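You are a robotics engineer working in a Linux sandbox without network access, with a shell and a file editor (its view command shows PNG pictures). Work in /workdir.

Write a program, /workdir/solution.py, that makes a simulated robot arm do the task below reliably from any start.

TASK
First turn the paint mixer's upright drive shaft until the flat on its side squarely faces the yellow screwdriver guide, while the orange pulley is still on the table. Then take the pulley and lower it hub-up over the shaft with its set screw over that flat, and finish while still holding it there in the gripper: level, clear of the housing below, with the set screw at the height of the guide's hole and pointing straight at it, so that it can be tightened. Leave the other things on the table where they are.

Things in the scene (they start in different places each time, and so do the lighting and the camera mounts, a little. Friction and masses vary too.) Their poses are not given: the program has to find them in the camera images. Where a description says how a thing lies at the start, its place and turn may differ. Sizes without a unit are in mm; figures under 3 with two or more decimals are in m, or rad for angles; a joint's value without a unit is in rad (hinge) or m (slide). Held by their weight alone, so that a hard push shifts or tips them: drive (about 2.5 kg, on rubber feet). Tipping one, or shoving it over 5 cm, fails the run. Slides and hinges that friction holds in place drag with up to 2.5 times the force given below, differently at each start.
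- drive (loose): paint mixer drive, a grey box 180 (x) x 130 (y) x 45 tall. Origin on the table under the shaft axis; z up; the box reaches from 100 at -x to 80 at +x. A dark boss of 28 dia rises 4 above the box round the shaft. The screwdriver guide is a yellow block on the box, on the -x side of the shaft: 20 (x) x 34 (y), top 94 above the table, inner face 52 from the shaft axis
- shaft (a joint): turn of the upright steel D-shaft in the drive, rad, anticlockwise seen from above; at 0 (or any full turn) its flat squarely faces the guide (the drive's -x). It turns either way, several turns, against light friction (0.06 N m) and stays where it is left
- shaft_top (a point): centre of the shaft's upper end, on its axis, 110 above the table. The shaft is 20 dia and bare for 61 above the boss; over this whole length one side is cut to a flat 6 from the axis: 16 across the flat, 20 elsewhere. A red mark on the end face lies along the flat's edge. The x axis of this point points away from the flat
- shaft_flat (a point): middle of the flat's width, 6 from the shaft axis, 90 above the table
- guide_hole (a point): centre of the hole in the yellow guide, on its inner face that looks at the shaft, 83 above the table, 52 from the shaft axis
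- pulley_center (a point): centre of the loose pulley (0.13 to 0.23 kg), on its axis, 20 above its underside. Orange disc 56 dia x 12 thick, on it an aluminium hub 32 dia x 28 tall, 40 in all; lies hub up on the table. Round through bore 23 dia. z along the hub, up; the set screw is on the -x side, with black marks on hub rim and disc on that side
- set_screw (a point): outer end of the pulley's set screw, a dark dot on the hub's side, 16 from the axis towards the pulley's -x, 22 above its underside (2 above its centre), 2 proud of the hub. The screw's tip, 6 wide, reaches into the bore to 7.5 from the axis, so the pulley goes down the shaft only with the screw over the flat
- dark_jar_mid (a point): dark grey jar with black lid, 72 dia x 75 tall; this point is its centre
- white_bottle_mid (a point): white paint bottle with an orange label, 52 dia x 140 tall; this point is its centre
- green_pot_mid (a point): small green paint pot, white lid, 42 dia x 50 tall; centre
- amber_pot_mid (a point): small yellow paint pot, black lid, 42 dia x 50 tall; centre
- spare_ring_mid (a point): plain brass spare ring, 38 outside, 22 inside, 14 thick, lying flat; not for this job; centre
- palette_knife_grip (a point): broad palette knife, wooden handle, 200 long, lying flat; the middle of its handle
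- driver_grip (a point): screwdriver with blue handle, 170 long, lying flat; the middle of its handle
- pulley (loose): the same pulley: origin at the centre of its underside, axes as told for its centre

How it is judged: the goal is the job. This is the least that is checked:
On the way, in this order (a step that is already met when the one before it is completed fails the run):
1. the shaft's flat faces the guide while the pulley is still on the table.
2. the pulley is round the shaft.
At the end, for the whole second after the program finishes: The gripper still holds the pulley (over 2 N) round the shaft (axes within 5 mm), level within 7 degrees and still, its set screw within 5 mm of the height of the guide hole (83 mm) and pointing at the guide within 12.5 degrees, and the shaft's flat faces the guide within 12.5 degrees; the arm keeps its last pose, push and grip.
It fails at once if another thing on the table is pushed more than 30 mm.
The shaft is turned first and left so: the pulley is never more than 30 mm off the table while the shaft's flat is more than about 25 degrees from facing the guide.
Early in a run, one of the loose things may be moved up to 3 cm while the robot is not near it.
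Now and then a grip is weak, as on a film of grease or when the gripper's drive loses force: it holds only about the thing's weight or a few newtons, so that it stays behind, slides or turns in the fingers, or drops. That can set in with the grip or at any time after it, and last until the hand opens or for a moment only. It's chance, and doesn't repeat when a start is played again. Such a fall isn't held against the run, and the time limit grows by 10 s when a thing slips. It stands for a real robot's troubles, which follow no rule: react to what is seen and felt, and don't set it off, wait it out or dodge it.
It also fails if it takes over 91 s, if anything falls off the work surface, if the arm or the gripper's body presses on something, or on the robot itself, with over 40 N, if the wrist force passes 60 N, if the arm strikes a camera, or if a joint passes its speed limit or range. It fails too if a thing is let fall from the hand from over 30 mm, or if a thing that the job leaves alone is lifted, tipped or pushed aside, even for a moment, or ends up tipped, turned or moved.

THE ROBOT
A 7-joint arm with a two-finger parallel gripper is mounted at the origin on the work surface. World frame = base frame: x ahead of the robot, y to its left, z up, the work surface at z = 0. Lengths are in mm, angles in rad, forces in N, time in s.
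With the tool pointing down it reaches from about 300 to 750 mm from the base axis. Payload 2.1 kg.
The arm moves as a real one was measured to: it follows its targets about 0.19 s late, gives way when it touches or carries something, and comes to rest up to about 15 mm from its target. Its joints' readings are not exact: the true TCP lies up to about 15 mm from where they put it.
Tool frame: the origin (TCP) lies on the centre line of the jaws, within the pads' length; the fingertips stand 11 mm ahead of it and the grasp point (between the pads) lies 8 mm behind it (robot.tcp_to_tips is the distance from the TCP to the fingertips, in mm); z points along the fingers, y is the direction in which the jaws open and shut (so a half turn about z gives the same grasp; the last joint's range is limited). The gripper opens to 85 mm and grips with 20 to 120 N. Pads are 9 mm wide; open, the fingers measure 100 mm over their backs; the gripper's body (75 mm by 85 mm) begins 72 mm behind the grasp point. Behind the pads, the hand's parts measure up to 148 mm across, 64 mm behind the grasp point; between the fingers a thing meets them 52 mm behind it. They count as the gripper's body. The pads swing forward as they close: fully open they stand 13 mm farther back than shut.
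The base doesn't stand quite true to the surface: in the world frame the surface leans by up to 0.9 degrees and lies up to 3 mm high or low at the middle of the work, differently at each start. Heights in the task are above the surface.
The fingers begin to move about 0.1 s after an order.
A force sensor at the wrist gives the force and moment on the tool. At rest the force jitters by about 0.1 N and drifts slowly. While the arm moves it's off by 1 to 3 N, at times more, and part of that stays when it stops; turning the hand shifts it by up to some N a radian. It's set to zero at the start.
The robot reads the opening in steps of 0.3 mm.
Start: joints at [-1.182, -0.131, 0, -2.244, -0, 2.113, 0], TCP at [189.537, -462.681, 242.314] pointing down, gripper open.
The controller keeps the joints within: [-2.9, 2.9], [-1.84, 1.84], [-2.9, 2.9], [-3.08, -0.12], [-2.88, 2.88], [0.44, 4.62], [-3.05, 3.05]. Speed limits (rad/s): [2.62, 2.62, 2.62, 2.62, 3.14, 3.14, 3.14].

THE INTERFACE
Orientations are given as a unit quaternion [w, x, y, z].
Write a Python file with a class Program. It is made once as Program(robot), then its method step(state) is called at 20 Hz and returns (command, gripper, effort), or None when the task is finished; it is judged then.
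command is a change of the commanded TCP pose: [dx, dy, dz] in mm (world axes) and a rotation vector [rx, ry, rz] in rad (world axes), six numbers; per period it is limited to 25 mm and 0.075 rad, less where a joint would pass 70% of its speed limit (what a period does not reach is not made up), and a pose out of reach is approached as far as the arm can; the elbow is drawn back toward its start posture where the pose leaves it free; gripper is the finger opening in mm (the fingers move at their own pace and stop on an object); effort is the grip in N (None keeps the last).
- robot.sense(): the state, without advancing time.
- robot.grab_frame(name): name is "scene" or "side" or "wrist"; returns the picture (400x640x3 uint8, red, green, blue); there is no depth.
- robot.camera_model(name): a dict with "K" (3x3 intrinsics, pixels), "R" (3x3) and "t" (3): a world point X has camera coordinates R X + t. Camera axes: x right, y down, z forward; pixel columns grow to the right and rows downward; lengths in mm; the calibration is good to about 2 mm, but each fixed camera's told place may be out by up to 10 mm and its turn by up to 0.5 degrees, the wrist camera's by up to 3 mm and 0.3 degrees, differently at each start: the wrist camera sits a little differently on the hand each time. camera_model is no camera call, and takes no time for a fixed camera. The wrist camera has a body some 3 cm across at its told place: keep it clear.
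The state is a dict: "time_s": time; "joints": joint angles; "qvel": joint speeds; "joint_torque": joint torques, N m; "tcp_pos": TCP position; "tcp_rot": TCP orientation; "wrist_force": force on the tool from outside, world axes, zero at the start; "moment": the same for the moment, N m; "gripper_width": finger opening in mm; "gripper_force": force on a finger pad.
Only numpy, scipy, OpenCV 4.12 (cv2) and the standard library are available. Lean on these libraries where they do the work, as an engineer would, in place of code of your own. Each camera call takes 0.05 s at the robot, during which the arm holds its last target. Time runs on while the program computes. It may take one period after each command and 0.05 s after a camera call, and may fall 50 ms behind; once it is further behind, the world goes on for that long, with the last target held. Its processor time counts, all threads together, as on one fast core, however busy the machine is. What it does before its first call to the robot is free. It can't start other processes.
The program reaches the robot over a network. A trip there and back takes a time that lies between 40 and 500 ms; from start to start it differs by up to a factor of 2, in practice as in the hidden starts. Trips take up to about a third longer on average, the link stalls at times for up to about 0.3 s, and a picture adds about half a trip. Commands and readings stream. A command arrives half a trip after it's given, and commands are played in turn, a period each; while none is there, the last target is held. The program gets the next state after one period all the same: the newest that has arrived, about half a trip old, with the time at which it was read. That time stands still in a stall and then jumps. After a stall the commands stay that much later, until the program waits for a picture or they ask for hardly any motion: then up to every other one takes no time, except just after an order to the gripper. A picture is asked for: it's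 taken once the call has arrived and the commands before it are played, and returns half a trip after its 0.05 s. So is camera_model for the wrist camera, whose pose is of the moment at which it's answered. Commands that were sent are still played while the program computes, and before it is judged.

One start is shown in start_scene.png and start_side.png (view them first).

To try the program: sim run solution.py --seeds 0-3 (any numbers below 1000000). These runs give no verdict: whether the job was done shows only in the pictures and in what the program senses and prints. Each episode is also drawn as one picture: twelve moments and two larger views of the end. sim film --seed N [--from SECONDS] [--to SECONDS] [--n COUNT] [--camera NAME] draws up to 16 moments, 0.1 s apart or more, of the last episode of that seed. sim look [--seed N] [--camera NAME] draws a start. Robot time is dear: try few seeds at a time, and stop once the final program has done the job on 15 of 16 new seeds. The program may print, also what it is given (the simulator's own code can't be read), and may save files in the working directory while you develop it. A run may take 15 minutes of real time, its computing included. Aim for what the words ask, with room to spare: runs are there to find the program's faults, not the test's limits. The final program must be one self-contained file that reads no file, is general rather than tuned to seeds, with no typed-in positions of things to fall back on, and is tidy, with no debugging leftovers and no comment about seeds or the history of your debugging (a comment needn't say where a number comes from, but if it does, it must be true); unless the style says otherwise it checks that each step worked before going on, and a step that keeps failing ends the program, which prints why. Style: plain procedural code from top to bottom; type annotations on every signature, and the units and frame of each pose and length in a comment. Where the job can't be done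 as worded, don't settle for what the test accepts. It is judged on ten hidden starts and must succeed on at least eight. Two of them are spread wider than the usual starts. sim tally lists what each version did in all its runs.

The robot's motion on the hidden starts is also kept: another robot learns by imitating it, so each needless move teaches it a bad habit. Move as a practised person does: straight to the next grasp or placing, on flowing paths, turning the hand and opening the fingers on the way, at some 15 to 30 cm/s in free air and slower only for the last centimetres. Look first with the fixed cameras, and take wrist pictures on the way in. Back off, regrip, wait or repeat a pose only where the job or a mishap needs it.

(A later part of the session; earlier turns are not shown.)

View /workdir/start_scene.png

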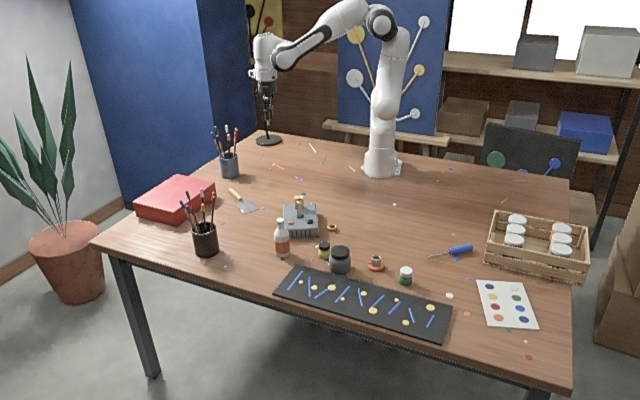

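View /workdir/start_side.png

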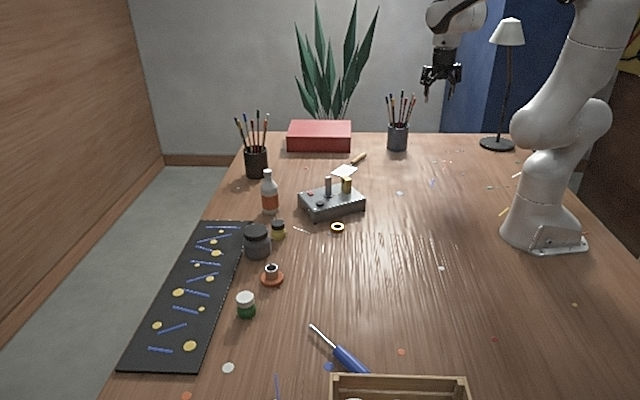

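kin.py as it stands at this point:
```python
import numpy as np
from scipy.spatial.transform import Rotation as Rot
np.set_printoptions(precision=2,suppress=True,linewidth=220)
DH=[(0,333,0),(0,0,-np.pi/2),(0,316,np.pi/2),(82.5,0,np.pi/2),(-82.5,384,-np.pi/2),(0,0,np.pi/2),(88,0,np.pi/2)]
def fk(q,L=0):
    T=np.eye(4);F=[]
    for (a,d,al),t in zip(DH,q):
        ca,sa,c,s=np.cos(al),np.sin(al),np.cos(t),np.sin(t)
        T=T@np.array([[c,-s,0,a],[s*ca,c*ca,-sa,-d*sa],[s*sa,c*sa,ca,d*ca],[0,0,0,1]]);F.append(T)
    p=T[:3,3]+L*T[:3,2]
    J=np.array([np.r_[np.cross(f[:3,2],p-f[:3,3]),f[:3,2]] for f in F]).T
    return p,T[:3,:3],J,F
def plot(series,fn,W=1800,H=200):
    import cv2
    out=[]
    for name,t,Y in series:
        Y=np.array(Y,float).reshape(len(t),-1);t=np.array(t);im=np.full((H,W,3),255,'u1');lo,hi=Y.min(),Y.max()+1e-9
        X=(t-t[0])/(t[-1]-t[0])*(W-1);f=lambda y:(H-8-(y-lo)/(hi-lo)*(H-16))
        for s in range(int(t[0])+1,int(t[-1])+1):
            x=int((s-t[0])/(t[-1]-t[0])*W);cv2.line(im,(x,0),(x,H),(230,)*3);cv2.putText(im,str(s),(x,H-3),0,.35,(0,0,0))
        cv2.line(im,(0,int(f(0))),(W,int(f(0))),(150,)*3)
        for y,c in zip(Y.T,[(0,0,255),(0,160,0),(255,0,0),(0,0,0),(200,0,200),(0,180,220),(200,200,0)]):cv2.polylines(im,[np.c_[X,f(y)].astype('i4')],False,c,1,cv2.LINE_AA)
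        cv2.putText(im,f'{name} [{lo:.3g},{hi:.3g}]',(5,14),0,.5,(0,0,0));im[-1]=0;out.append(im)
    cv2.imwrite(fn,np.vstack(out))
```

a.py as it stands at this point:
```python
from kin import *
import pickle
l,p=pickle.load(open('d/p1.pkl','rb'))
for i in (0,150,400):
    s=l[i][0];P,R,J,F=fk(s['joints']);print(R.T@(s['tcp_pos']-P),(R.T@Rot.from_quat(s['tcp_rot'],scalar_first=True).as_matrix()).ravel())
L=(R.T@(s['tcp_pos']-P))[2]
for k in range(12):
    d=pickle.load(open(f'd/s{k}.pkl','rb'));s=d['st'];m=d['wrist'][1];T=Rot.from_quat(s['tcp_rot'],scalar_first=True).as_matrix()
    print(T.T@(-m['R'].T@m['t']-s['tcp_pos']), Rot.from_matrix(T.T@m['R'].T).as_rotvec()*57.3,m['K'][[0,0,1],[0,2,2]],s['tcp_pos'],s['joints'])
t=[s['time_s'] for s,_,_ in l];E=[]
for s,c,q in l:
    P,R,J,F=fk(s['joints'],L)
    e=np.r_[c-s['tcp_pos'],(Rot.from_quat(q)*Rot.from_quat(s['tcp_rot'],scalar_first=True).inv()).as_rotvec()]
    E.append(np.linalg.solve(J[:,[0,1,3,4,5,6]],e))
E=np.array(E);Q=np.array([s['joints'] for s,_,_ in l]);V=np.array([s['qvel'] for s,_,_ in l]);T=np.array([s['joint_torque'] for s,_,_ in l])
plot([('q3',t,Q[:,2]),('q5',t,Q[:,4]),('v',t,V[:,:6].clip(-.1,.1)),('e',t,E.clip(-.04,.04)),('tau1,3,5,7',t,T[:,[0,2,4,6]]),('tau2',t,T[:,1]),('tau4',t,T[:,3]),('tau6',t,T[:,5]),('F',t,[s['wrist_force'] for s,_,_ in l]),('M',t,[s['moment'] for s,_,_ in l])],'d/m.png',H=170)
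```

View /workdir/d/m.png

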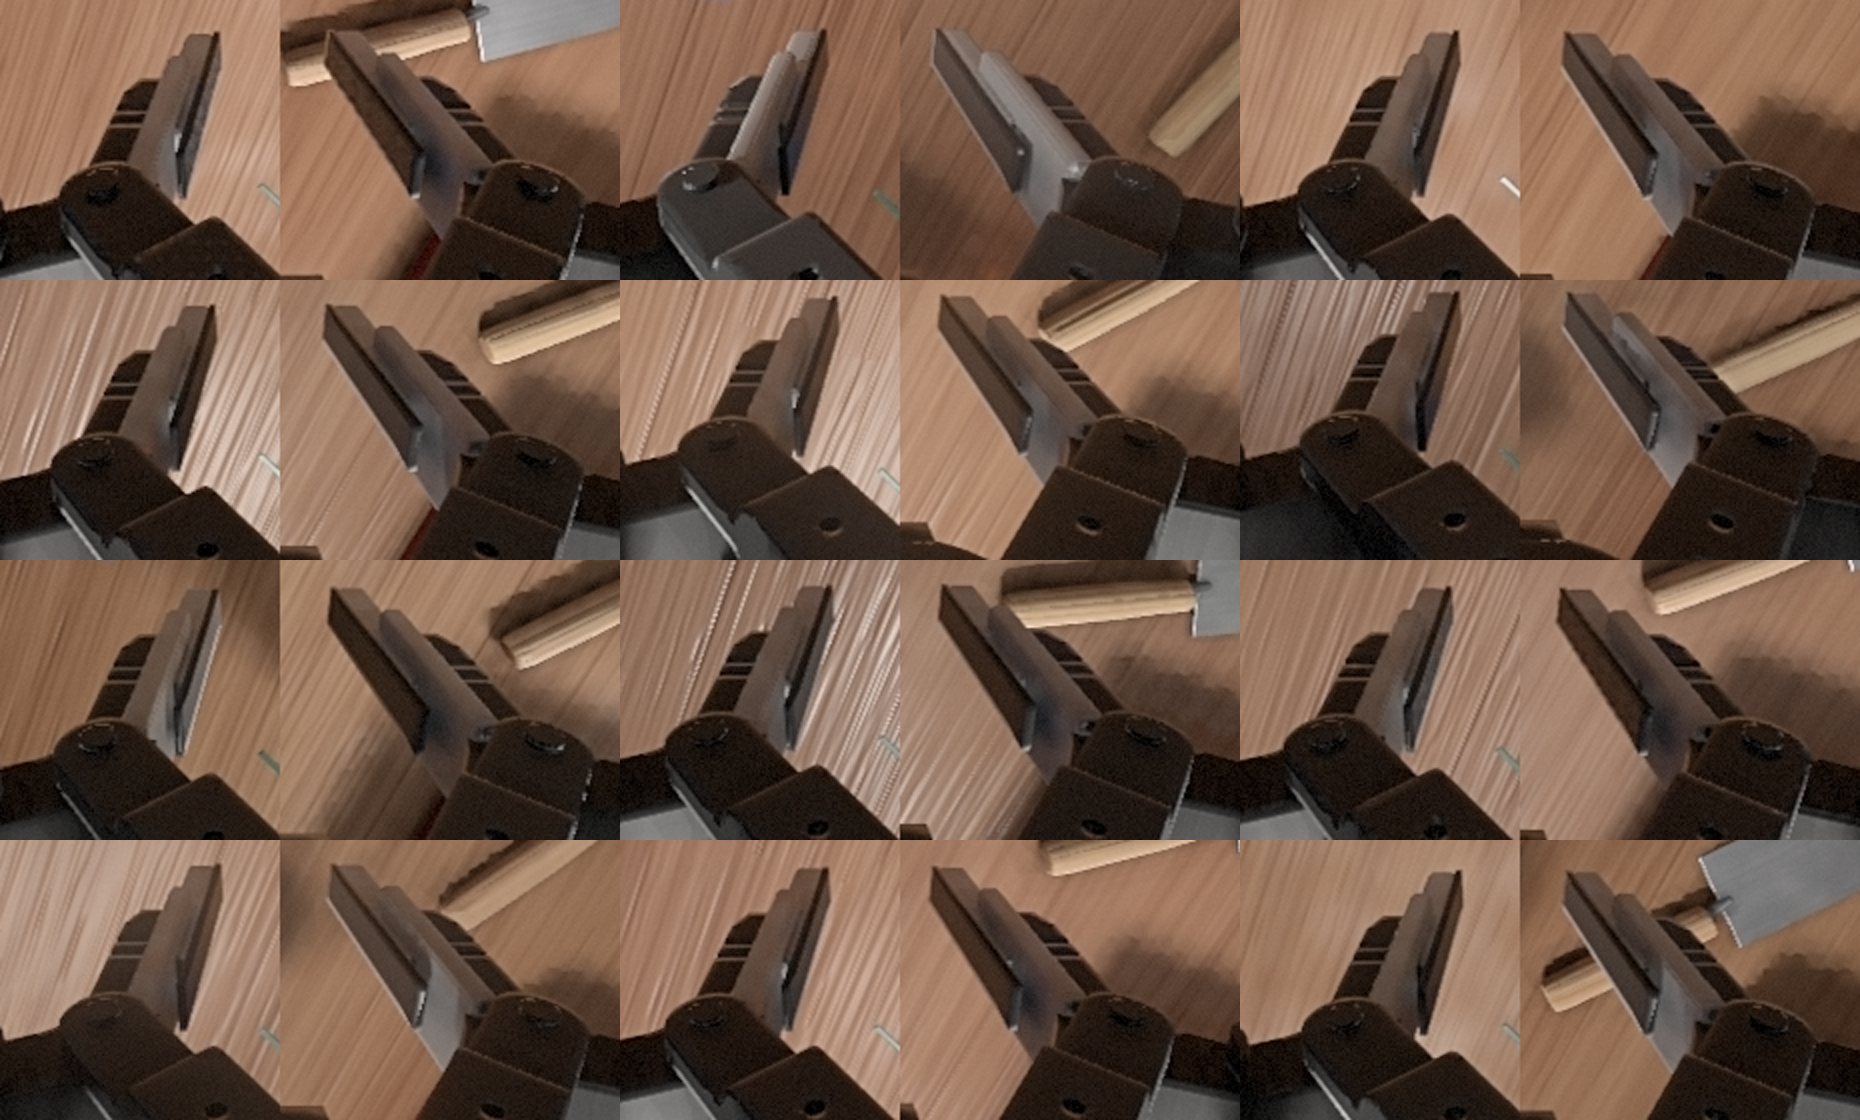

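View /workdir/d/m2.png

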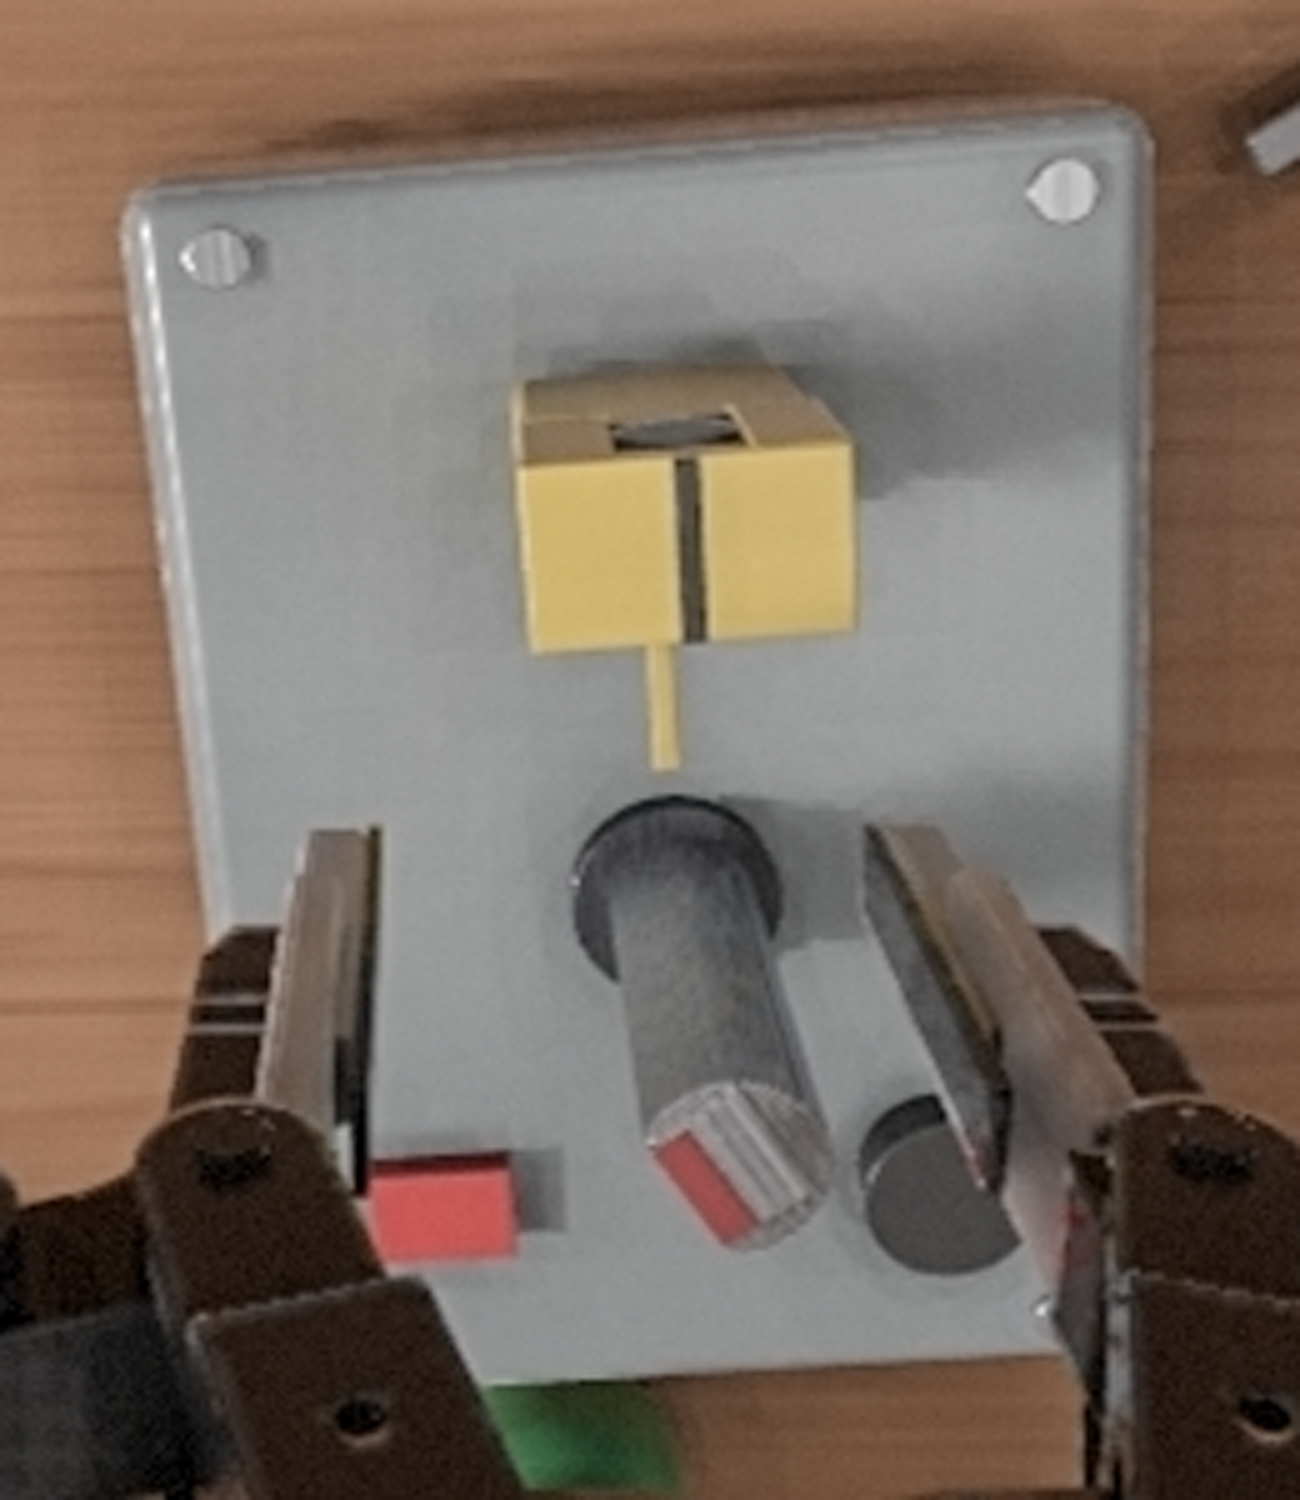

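```bash
cd /workdir; cat > a.py <<'E'
from kin import *
import pickle,cv2
D=[pickle.load(open(f'd/s{k}.pkl','rb')) for k in range(12)]
d=D[0];s=d['st'];m=d['wrist'][1];T=Rot.from_quat(s['tcp_rot'],scalar_first=True).as_matrix()
Rc=m['R']@T;tc=m['R']@s['tcp_pos']+m['t'];K=m['K']
def pr(P):
    q=(np.array(P,float)@Rc.T+tc)@K.T;return q[...,:2]/q[...,2:]
print(pr([(x,y,z) for y in(42.6,-42.6) for z in(-2,-39) for x in(-4.5,4.5)]))
def gm(i):
    g=cv2.GaussianBlur(np.log(cv2.cvtColor(i,cv2.COLOR_RGB2GRAY).astype('f4')+15),(0,0),1.2);return np.hypot(cv2.Sobel(g,-1,1,0),cv2.Sobel(g,-1,0,1))
G=[gm(d['wrist'][0]) for d in D];out=[]
for (a,b) in((200,270),(440,530)):
    sh=[]
    for g in G:
        r=cv2.matchTemplate(g[258:352,a-12:b+12],G[2][270:340,a:b],cv2.TM_CCOEFF_NORMED);sh.append(np.array(cv2.minMaxLoc(r)[3])-12.)
    sh=np.array(sh);print(sh.T);sh-=sh.mean(0)
    A=np.mean([cv2.warpAffine(d['wrist'][0],np.array([[1,0,-x],[0,1,-y]]),(640,400),flags=cv2.INTER_CUBIC) for d,(x,y) in zip(D,sh)],0).astype('u1')
    a=(170 if a<300 else 440)
    Z=cv2.resize(A[265:375,a:a+110],None,fx=8,fy=8,interpolation=cv2.INTER_CUBIC)
    for u in range(0,110,10):
        cv2.line(Z,(u*8+4,0),(u*8+4,880),(0,255,0));cv2.putText(Z,str(a+u),(u*8+5,12),0,.45,(255,255,255))
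        cv2.line(Z,(0,u*8+44),(880,u*8+44),(0,255,0));cv2.putText(Z,str(270+u),(0,u*8+42),0,.45,(255,255,255))
    out.append(Z)
cv2.imwrite('d/m.png',np.hstack(out)[...,::-1])
l,p=pickle.load(open('d/p1.pkl','rb'))
im,m,s=p[3]
f=lambda u,v:((u+.5)/5-.5+230,(v+.5)/5-.5+100)
O=np.array([(-72,-17,94),(-72,17,94),(-52,17,94),(-52,-17,94),(0,0,49),(0,0,110)],float)
U=np.array([f(523,464),f(855,442),f(858,630),f(531,656),f(677,897),f(736,1170)])
ok,r,t=cv2.solvePnP(O,U,K,None,flags=cv2.SOLVEPNP_SQPNP);r,t=cv2.solvePnPRefineLM(O,U,K,None,r,t);R=cv2.Rodrigues(r)[0];t=t.ravel()
print(cv2.projectPoints(O,r,t,K,None)[0][:,0]-U, m['R'].T@(t-m['t']),Rot.from_matrix(m['R'].T@R).as_rotvec()*57.3)
E
python3 a.py
```

View /workdir/d/m.png

```text
[[257.68 270.5 ]
 [258.54 288.58]
 [242.62 317.13]
 [243.97 338.84]
 [448.75 270.58]
 [446.82 288.66]
 [482.   317.24]
 [478.97 338.95]]
[[  1.  -7.   0.  -2.   0.   1.  -1.  -4.  -5.   1.  -6.   2.]
 [  1.  -1.   0.  -3.  -9. -12.  -1.  -3.  -2.  -4.  -2.  -1.]]
[[  2.  -5.   0.   1.  -2.   1.   4.  -2.  -3.   4.  -7.   1.]
 [ -1.  -2.   0.  -5. -10. -12.  -3.  -5.  -2.  -4.  -3.   0.]]
[[-0.83  0.64]
 [ 0.29  0.04]
 [ 0.55  0.  ]
 [ 0.24 -0.57]
 [-0.14  0.21]
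 [-0.13 -0.3 ]] [630.04 288.35  14.2 ] [-0.42 -0.57  4.14]
```

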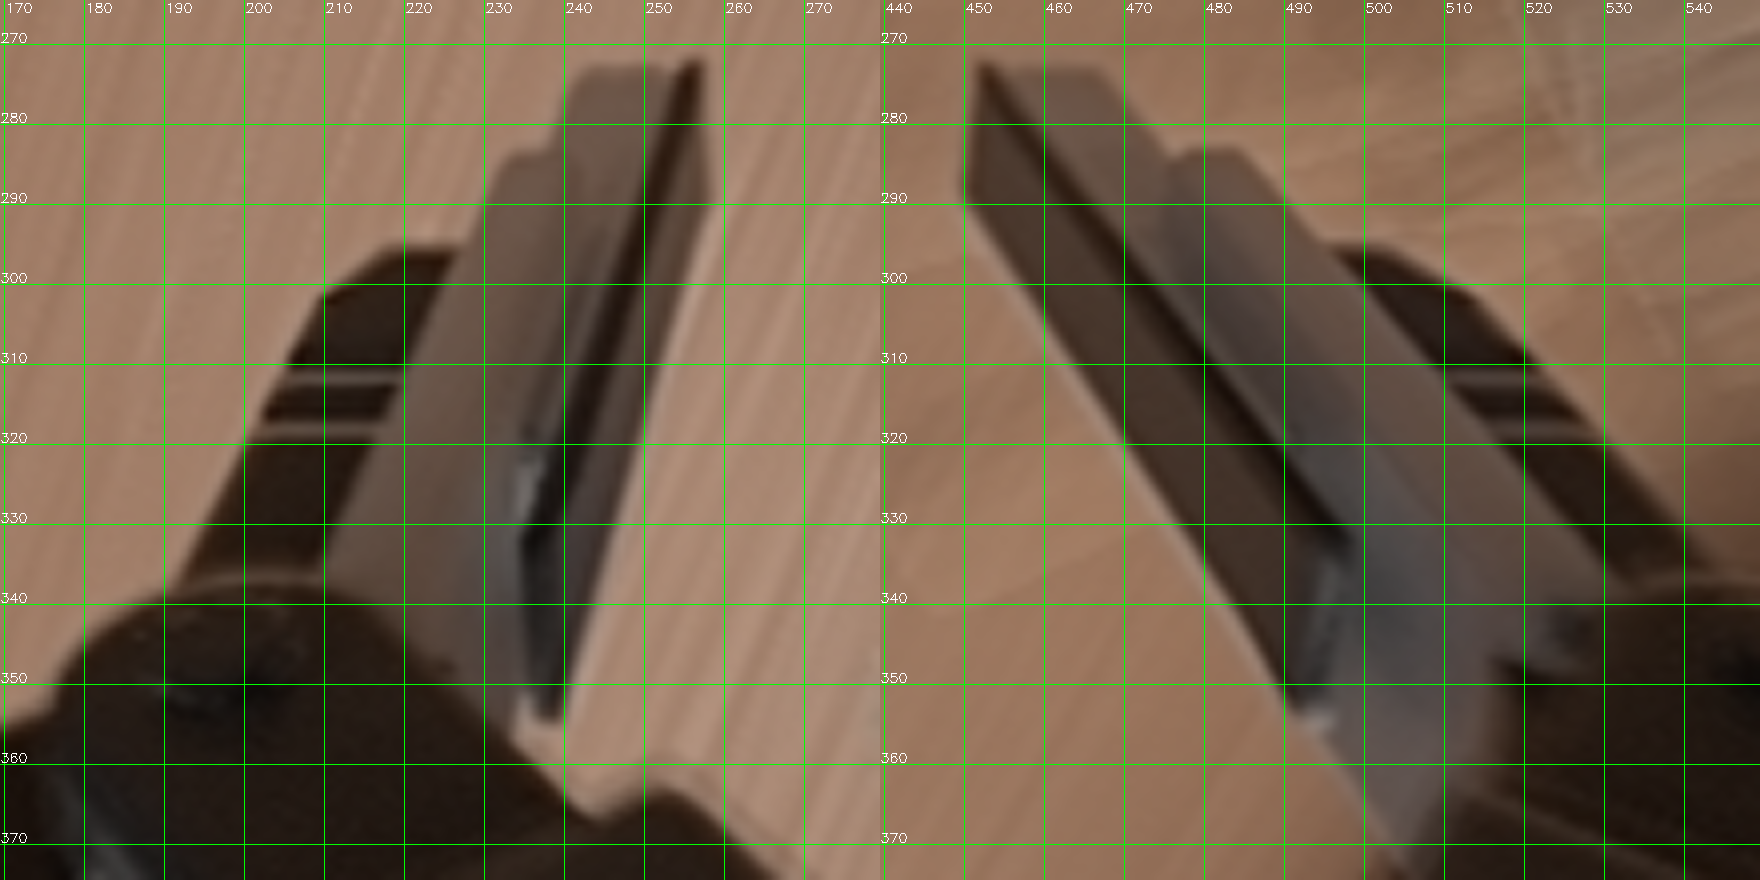

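```bash
cd /workdir; cat >> a.py <<'E'
from scipy.optimize import least_squares
P=np.array([(-4.5,42.6,-2),(4.5,42.6,-2),(-4.5,-42.6,-2),(4.5,-42.6,-2)]);U=np.array([(257.7,271.8),(258.6,290),(451.5,272),(449.5,290)])
o=least_squares(lambda o:(pr(P-o)-U).ravel(),np.zeros(3));print(o.x,o.fun)
C=-Rc.T@tc+o.x
for a,b in [((240,354),(490,353)),((241.5,273),(467,273)),((227.5,295.5),(494.5,295)),((217.5,295.5),(503.5,295.3)),((209.5,301),(513,300.5)),((192,337),(544,336)),((234.7,332),(498.5,332)),((202,337.5),(545,337.5))]:
    da=Rc.T@np.linalg.inv(K)@[*a,1];db=Rc.T@np.linalg.inv(K)@[*b,1]
    print([ (C+d*(x-C[0])/d[0]).round(1).tolist() for x in(4.5,-4.5,-7) for d in(da,db)])
out=[]
for i,z in ((3,45),(2,45),(2,53),(3,110)):
    im,m2,s=p[i]
    if i==3: R2,t2=R,t
    else:
        O=np.array([(-72,-17,94),(-72,17,94),(-52,17,94),(-52,-17,94),(0,0,49),(0,0,110)],float)
        Rw=p[3][1]['R'].T@R;tw=p[3][1]['R'].T@(t-p[3][1]['t']);R2=m2['R']@Rw;t2=m2['R']@tw+m2['t']
    h=100 if z<100 else 12.5
    g=np.linspace(-h,h,801);X,Y=np.meshgrid(g,g,indexing='ij');Q=(np.stack([X,Y,X*0+z],-1)@R2.T+t2)@K.T
    Z=cv2.remap(im,(Q[...,0]/Q[...,2]).astype('f4'),(Q[...,1]/Q[...,2]).astype('f4'),cv2.INTER_CUBIC)
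    for u in range(0,801,80): cv2.line(Z,(u,0),(u,800),(0,255,0));cv2.line(Z,(0,u),(800,u),(0,255,0))
    out.append(Z)
cv2.imwrite('d/m.png',np.vstack([np.hstack(out[:2]),np.hstack(out[2:])])[...,::-1])
E
python3 a.py | tail -9
```

View /workdir/d/m.png

```text
[0.57 0.39 2.38] [ 0.02 -0.05 -0.    0.06 -0.01 -0.16 -0.01  0.15]
[[4.5, 42.7, -45.8], [4.5, -42.5, -45.2], [-4.5, 40.0, -57.5], [-4.5, -36.4, -57.0], [-7.0, 39.2, -60.7], [-7.0, -34.7, -60.2]]
[[4.5, 53.3, 14.7], [4.5, -56.5, 14.8], [-4.5, 49.5, -3.2], [-4.5, -49.0, -3.1], [-7.0, 48.5, -8.2], [-7.0, -46.9, -8.1]]
[[4.5, 55.4, -6.8], [4.5, -60.9, -6.2], [-4.5, 51.4, -22.5], [-4.5, -52.9, -22.0], [-7.0, 50.3, -26.9], [-7.0, -50.7, -26.4]]
[[4.5, 59.8, -6.8], [4.5, -64.7, -6.5], [-4.5, 55.3, -22.5], [-4.5, -56.3, -22.3], [-7.0, 54.1, -26.9], [-7.0, -54.0, -26.6]]
[[4.5, 62.1, -11.4], [4.5, -66.7, -10.8], [-4.5, 57.4, -26.6], [-4.5, -58.1, -26.1], [-7.0, 56.0, -30.9], [-7.0, -55.8, -30.4]]
[[4.5, 61.9, -36.3], [4.5, -66.2, -35.6], [-4.5, 57.2, -49.0], [-4.5, -57.7, -48.4], [-7.0, 55.9, -52.5], [-7.0, -55.3, -51.9]]
[[4.5, 47.0, -33.3], [4.5, -50.7, -33.2], [-4.5, 43.8, -46.3], [-4.5, -43.8, -46.2], [-7.0, 43.0, -49.9], [-7.0, -41.9, -49.8]]
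[[4.5, 58.2, -36.6], [4.5, -66.1, -36.5], [-4.5, 53.9, -49.3], [-4.5, -57.6, -49.2], [-7.0, 52.7, -52.8], [-7.0, -55.2, -52.7]]
```

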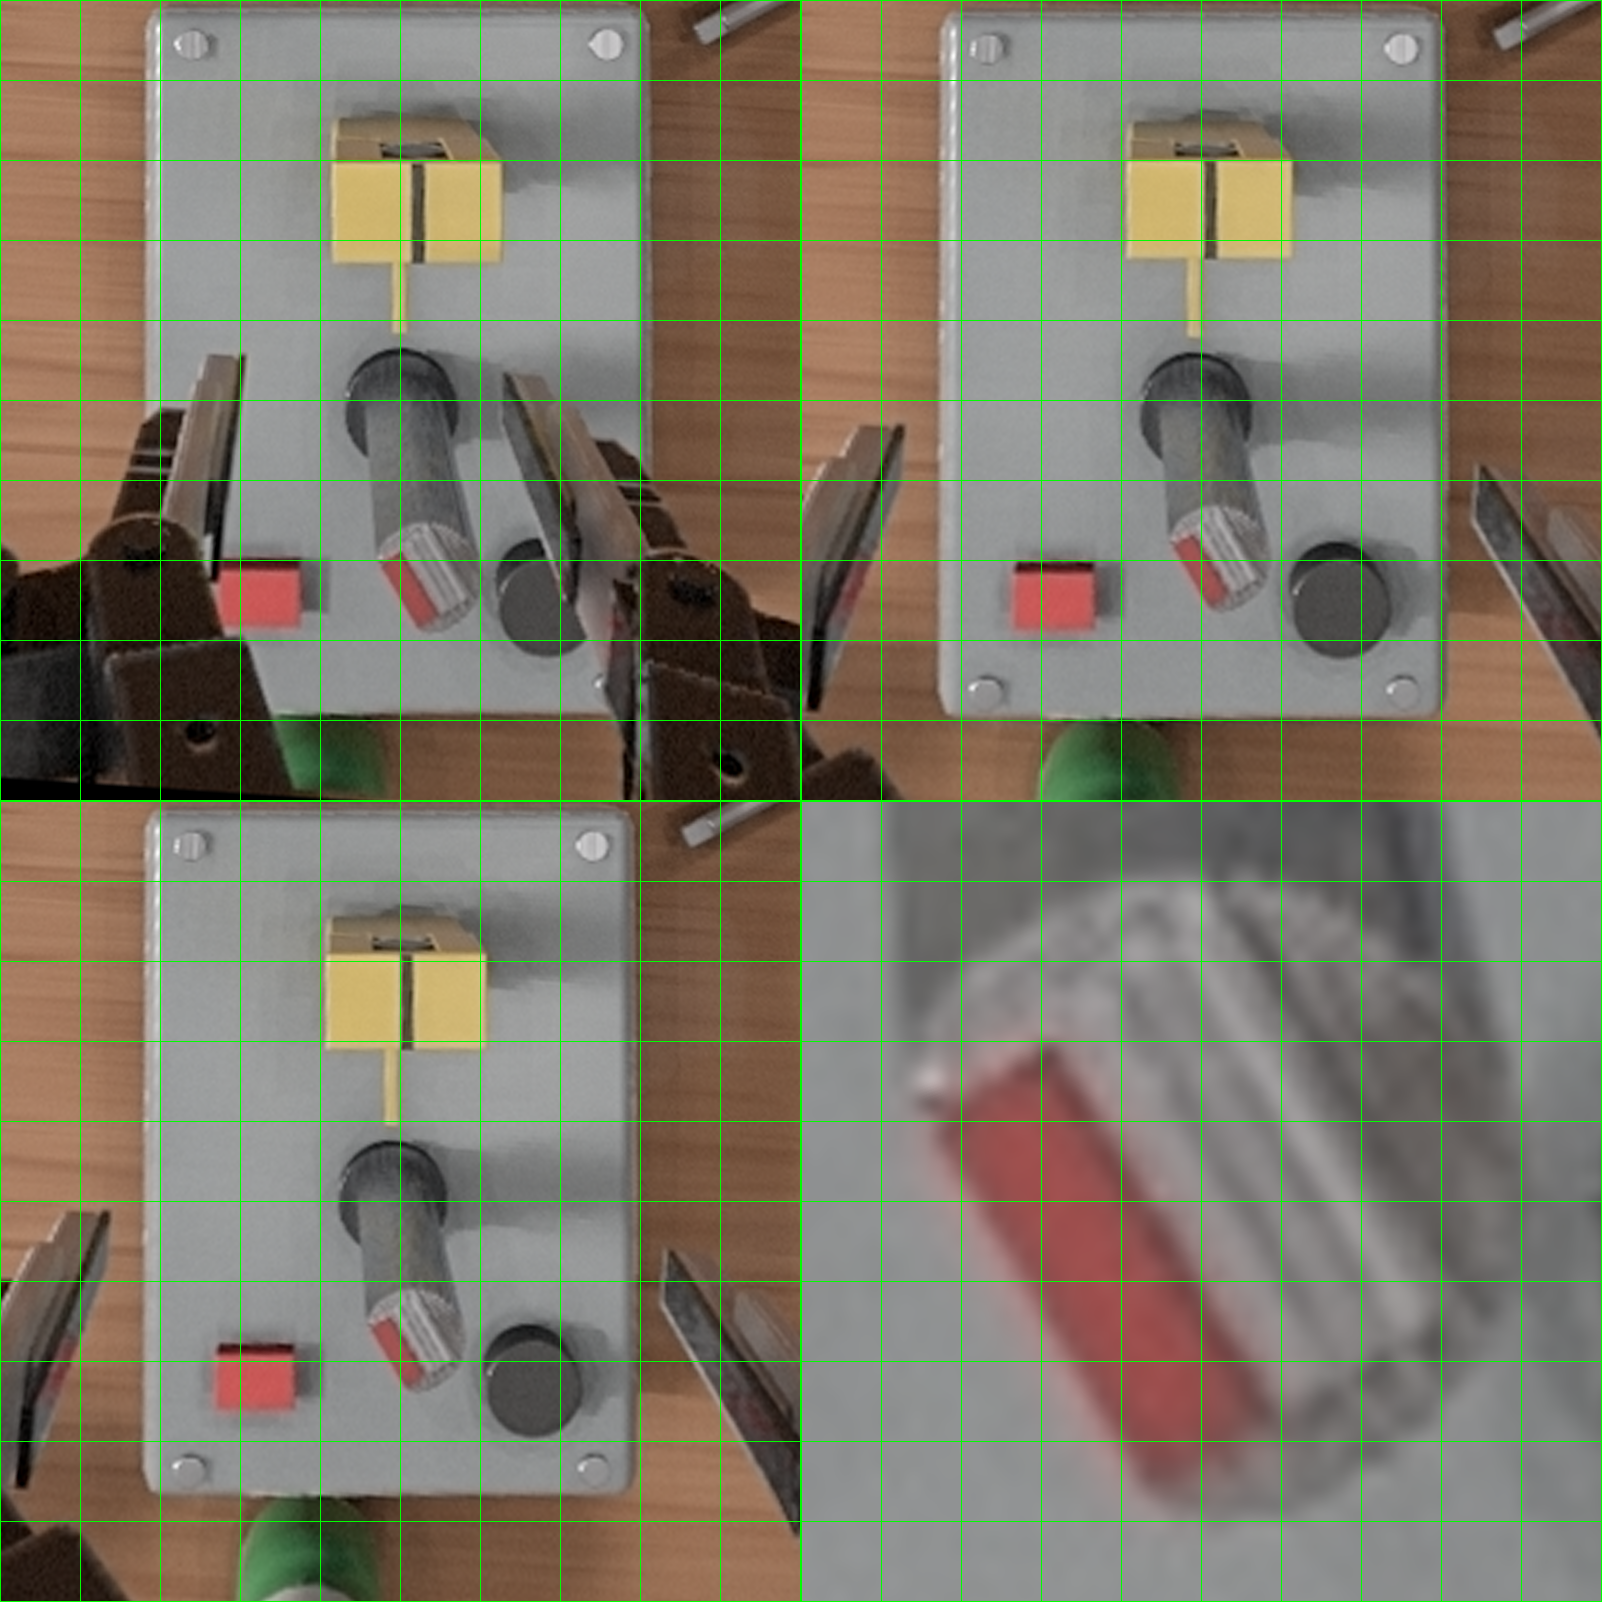

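```bash
cd /workdir; cat > vis.py <<'E'
from collections.abc import Generator
from dataclasses import dataclass, field

import cv2
import numpy as np
from scipy.optimize import least_squares
from scipy.spatial.transform import Rotation

cv2.setNumThreads(1)

Array = np.ndarray

# Heights above the table, mm.
BOX_TOP, GUIDE_TOP, GUIDE_HOLE, SHAFT_TOP = 45.0, 94.0, 83.0, 110.0
# Heights above the pulley's underside, mm.
DISC_TOP, SET_SCREW, HUB_TOP = 12.0, 22.0, 40.0


# ---------------------------------------------------------------- geometry
# A pose is a 4x4 matrix, in mm, that takes a thing's own coordinates to world coordinates.

def make_pose(position: Array, rotation: Array) -> Array:
    """Pose from a position (mm) and a 3x3 rotation."""
    pose = np.eye(4)
    pose[:3, :3], pose[:3, 3] = rotation, position
    return pose


def shift(x: float, y: float, z: float, yaw: float = 0.0) -> Array:
    """Pose at (x, y, z) mm, turned by yaw rad about z."""
    return make_pose(np.array([x, y, z]), Rotation.from_euler("z", yaw).as_matrix())


def apply(pose: Array, points: Array) -> Array:
    """Points (mm) taken from the pose's own frame to its parent frame."""
    return points @ pose[:3, :3].T + pose[:3, 3]


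def yaw_of(pose: Array) -> float:
    """Heading of the pose's x axis in its parent frame, rad."""
    return float(np.arctan2(pose[1, 0], pose[0, 0]))


def wrap(angle: float) -> float:
    """The same angle within +-pi rad."""
    return (angle + np.pi) % (2 * np.pi) - np.pi


# ---------------------------------------------------------------- pictures

@dataclass
class View:
    """A picture with the camera that took it."""
    rgb: Array
    intrinsics: Array  # 3x3, pixels
    camera: Array      # pose of the camera, world frame, mm
    clear: Array       # 1 in the pixels that the hand and its load don't hide


def project(view: View, points: Array) -> Array:
    """Pixels of world points (mm)."""
    rays = (points - view.camera[:3, 3]) @ view.camera[:3, :3] @ view.intrinsics.T
    return rays[..., :2] / rays[..., 2:]


def sample(image: Array, pixels: Array) -> Array:
    """Values of an image at a 2-D array of pixels; 0 outside the image."""
    return cv2.remap(image, pixels.astype(np.float32), None, cv2.INTER_LINEAR)


def colour_maps(rgb: Array) -> dict[str, Array]:
    """How much each pixel is of each colour, 0 to 1, from ratios that shade hardly changes."""
    red, green, blue = cv2.split(np.log(cv2.blur(rgb, (2, 2)).astype(np.float32) + 10))
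    light = cv2.GaussianBlur(green, (0, 0), 0.7)
    return {
        "grey": np.clip(1.5 - np.abs(red - green) / 0.1 - np.abs(green - blue) / 0.2, 0, 1),
        "yellow": np.clip((green - blue - 1.3 * np.abs(red - green)) / 0.2, 0, 1),
        "red": np.clip((red - green - np.maximum(green - blue, 0)) / 0.4, 0, 1),
        "orange": np.clip((red - green - 0.2) / 0.5, 0, 1),
        "dark": np.clip((cv2.blur(light, (15, 15)) - light) / 0.7, -0.5, 1),
    }


def box(x0: float, x1: float, y0: float, y1: float) -> Array:
    """Corners of a rectangle, anticlockwise, mm."""
    return np.array([(x0, y0), (x1, y0), (x1, y1), (x0, y1)], float)


def circle(radius: float, x: float = 0.0, y: float = 0.0) -> Array:
    """Corners of a polygon that stands for a circle, anticlockwise, mm."""
    angles = np.linspace(0, 2 * np.pi, int(np.clip(3 * radius, 12, 64)), endpoint=False)
    return np.c_[x + radius * np.cos(angles), y + radius * np.sin(angles)]


# A patch says that a level region of a thing has a colour (or lacks it, if the weight is negative):
# colour, weight, height, outline, outline of a hole or None; mm in the thing's own frame.
Patch = tuple[str, float, float, Array, Array | None]

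DRIVE_PATCHES: list[Patch] = [
    ("grey", 1.0, BOX_TOP, box(-100, 80, -65, 65), None),
    ("grey", -0.7, BOX_TOP, box(-130, 110, -95, 95), box(-100, 80, -65, 65)),
    ("yellow", 0.6, GUIDE_TOP - 3, box(-72, -52, -17, 17), None),
    ("red", 0.2, 53.0, box(42, 56, -46, -26), None),
]
PULLEY_PATCHES: list[Patch] = [
    ("orange", 1.5, DISC_TOP - 3, circle(28), circle(17)),
    ("orange", -1.5, DISC_TOP - 3, circle(44), circle(32)),
    ("orange", -0.5, HUB_TOP, circle(16), circle(11.5)),
    ("dark", -0.4, HUB_TOP, circle(16), circle(11.5)),
    ("dark", 0.4, HUB_TOP, circle(10), None),
]


def match_patches(view: View, patches: list[Patch], centre: Array, reach: Array, cell: float,
                  yaws: Array) -> Array:
    """Score of the patches for each yaw (rad) and each cell within `reach` (x, y) of `centre` (world, mm)."""
    colours = colour_maps(view.rgb)
    pad = int(max(np.linalg.norm(patch[3], axis=1).max() for patch in patches) / cell) + 1
    nx, ny = (reach / cell).astype(int) + pad
    cells = np.stack(np.mgrid[-nx:nx + 1, -ny:ny + 1, 0:1], -1)[:, :, 0] * cell + centre
    score = np.zeros((len(yaws), 2 * (nx - pad) + 1, 2 * (ny - pad) + 1), np.float32)
    for colour, weight, height, outline, hole in patches:
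        plan = sample(colours[colour] * view.clear, project(view, cells + (0, 0, height)))
        for i, yaw in enumerate(yaws):
            kernel = np.zeros((2 * pad + 1, 2 * pad + 1), np.uint8)
            for polygon, value in ((outline, 255), (hole, 0)):
                if polygon is not None:
                    corners = polygon @ shift(0, 0, 0, yaw)[:2, :2].T / cell + pad
                    cv2.fillPoly(kernel, [np.int32(corners[:, ::-1] * 16)], value, cv2.LINE_8, 4)
            score[i] += weight * cv2.matchTemplate(plan, np.float32(kernel / kernel.sum()), cv2.TM_CCORR)
    return score


def search(views: list[View], patches: list[Patch], centre: Array, reach: Array, cell: float,
           yaws: Array, count: int = 1) -> list[tuple[Array, float]]:
    """The best distinct upright poses (world, mm) of a thing at the height of `centre`, with their scores."""
    score = np.zeros(1)
    for view in views:
        layers = match_patches(view, patches, centre, reach, cell, yaws)
        if len(views) > 1:  # the fixed cameras disagree by a centimetre or two
            slack = np.ones((2 * int(10 / cell) + 1,) * 2, np.uint8)
            layers = np.array([0.8 * cv2.dilate(layer, slack) + 0.2 * layer for layer in layers])
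        score = score + layers / len(views)
    found, apart = [], int(50 / cell)
    for _ in range(count):
        i, row, column = np.unravel_index(score.argmax(), score.shape)
        x, y = (np.array([row, column]) - np.array(score.shape[1:]) // 2) * cell + centre[:2]
        found.append((shift(x, y, centre[2], yaws[i]), float(score[i, row, column])))
        score[:, max(row - apart, 0):row + apart, max(column - apart, 0):column + apart] = -np.inf
    return found
E
cat > t1.py <<'E'
from vis import *
import pickle,time,glob,sys
np.set_printoptions(precision=2,suppress=True,linewidth=220)
def V(im,m): return View(im,m['K'],np.linalg.inv(make_pose(m['t'],m['R'])),np.ones(im.shape[:2],'f4'))
rows=[]
for k in range(12):
    d=pickle.load(open(f'd/s{k}.pkl','rb'));vs=[V(*d[n]) for n in('scene','side')]
    t=time.process_time()
    a=search(vs,DRIVE_PATCHES,np.array([520.,0,0]),np.array([280,480]),8,np.radians(np.arange(-180,180,12)),2)
    t1=time.process_time()
    b=search(vs,PULLEY_PATCHES,np.array([520.,0,0]),np.array([280,480]),3,np.zeros(1),3)
    print(k,round(t1-t,2),round(time.process_time()-t1,2),[(p[:2,3],round(yaw_of(p)*57.3),round(s,2)) for p,s in a],[(p[:2,3],round(s,2)) for p,s in b])
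    r=[]
    for v in vs:
        for (p,_),h in((a[0],60),(b[0],24),(b[1],24)):
            u=project(v,p[:3,3]+(0,0,20));c=cv2.resize(cv2.getRectSubPix(v.rgb,(2*h,2*h),tuple(u)),(150,150),interpolation=cv2.INTER_CUBIC);r.append(c)
    rows.append(np.hstack(r))
cv2.imwrite('d/m.png',np.hstack([np.vstack(rows[:6]),np.vstack(rows[6:])])[...,::-1])
E
python3 t1.py | sed 's/array//g'
```

View /workdir/d/m.png

```text
0 0.06 0.04 [(([600., 288.]), 0, 1.17), (([600., 336.]), 36, 0.78)] [(([ 703., -120.]), 0.26), (([ 595., -240.]), 0.23), (([739.,  12.]), 0.2)]
1 0.05 0.04 [(([584., 280.]), 24, 1.11), (([568., 328.]), 48, 0.75)] [(([ 769., -132.]), 0.34), (([766.,  96.]), 0.23), (([ 628., -147.]), 0.22)]
2 0.06 0.04 [(([ 480., -288.]), -36, 0.87), (([792., 104.]), 108, 0.64)] [(([604., 201.]), 0.4), (([778., -99.]), 0.29), (([ 514., -291.]), 0.25)]
3 0.05 0.04 [(([560., 288.]), 12, 0.88), (([608., 296.]), 12, 0.61)] [(([ 691., -144.]), 0.36), (([583., 330.]), 0.3), (([ 790., -153.]), 0.28)]
4 0.05 0.04 [(([496., 184.]), 0, 0.91), (([496., 232.]), 36, 0.65)] [(([ 586., -168.]), 0.27), (([703., 279.]), 0.19), (([ 772., -165.]), 0.18)]
5 0.06 0.03 [(([408., 280.]), -12, 1.16), (([408., 328.]), 24, 0.82)] [(([ 652., -165.]), 0.26), (([448., 300.]), 0.23), (([ 799., -111.]), 0.23)]
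6 0.05 0.04 [(([ 544., -152.]), -12, 1.03), (([ 592., -144.]), 0, 0.78)] [(([538., 141.]), 0.37), (([ 586., -138.]), 0.26), (([ 763., -114.]), 0.26)]
7 0.05 0.04 [(([544., 256.]), -12, 0.98), (([544., 304.]), 24, 0.79)] [(([730., 294.]), 0.26), (([ 589., -111.]), 0.24), (([ 772., -108.]), 0.21)]
8 0.05 0.04 [(([ 536., -160.]), 12, 0.88), (([ 528., -112.]), 48, 0.68)] [(([ 763., -123.]), 0.22), (([ 562., -123.]), 0.2), (([751.,  69.]), 0.17)]
9 0.06 0.04 [(([496., 288.]), 12, 0.96), (([544., 296.]), 12, 0.6)] [(([ 781., -111.]), 0.35), (([ 679., -114.]), 0.26), (([523., 330.]), 0.21)]
10 0.05 0.04 [(([552., 184.]), -24, 1.05), (([552., 232.]), 12, 0.8)] [(([751., -93.]), 0.25), (([ 616., -219.]), 0.19), (([592., 198.]), 0.18)]
11 0.05 0.04 [(([ 576., -312.]), -24, 0.94), (([ 520., -336.]), -108, 0.71)] [(([571., 207.]), 0.4), (([ 703., -117.]), 0.24), (([ 721., -456.]), 0.2)]
```

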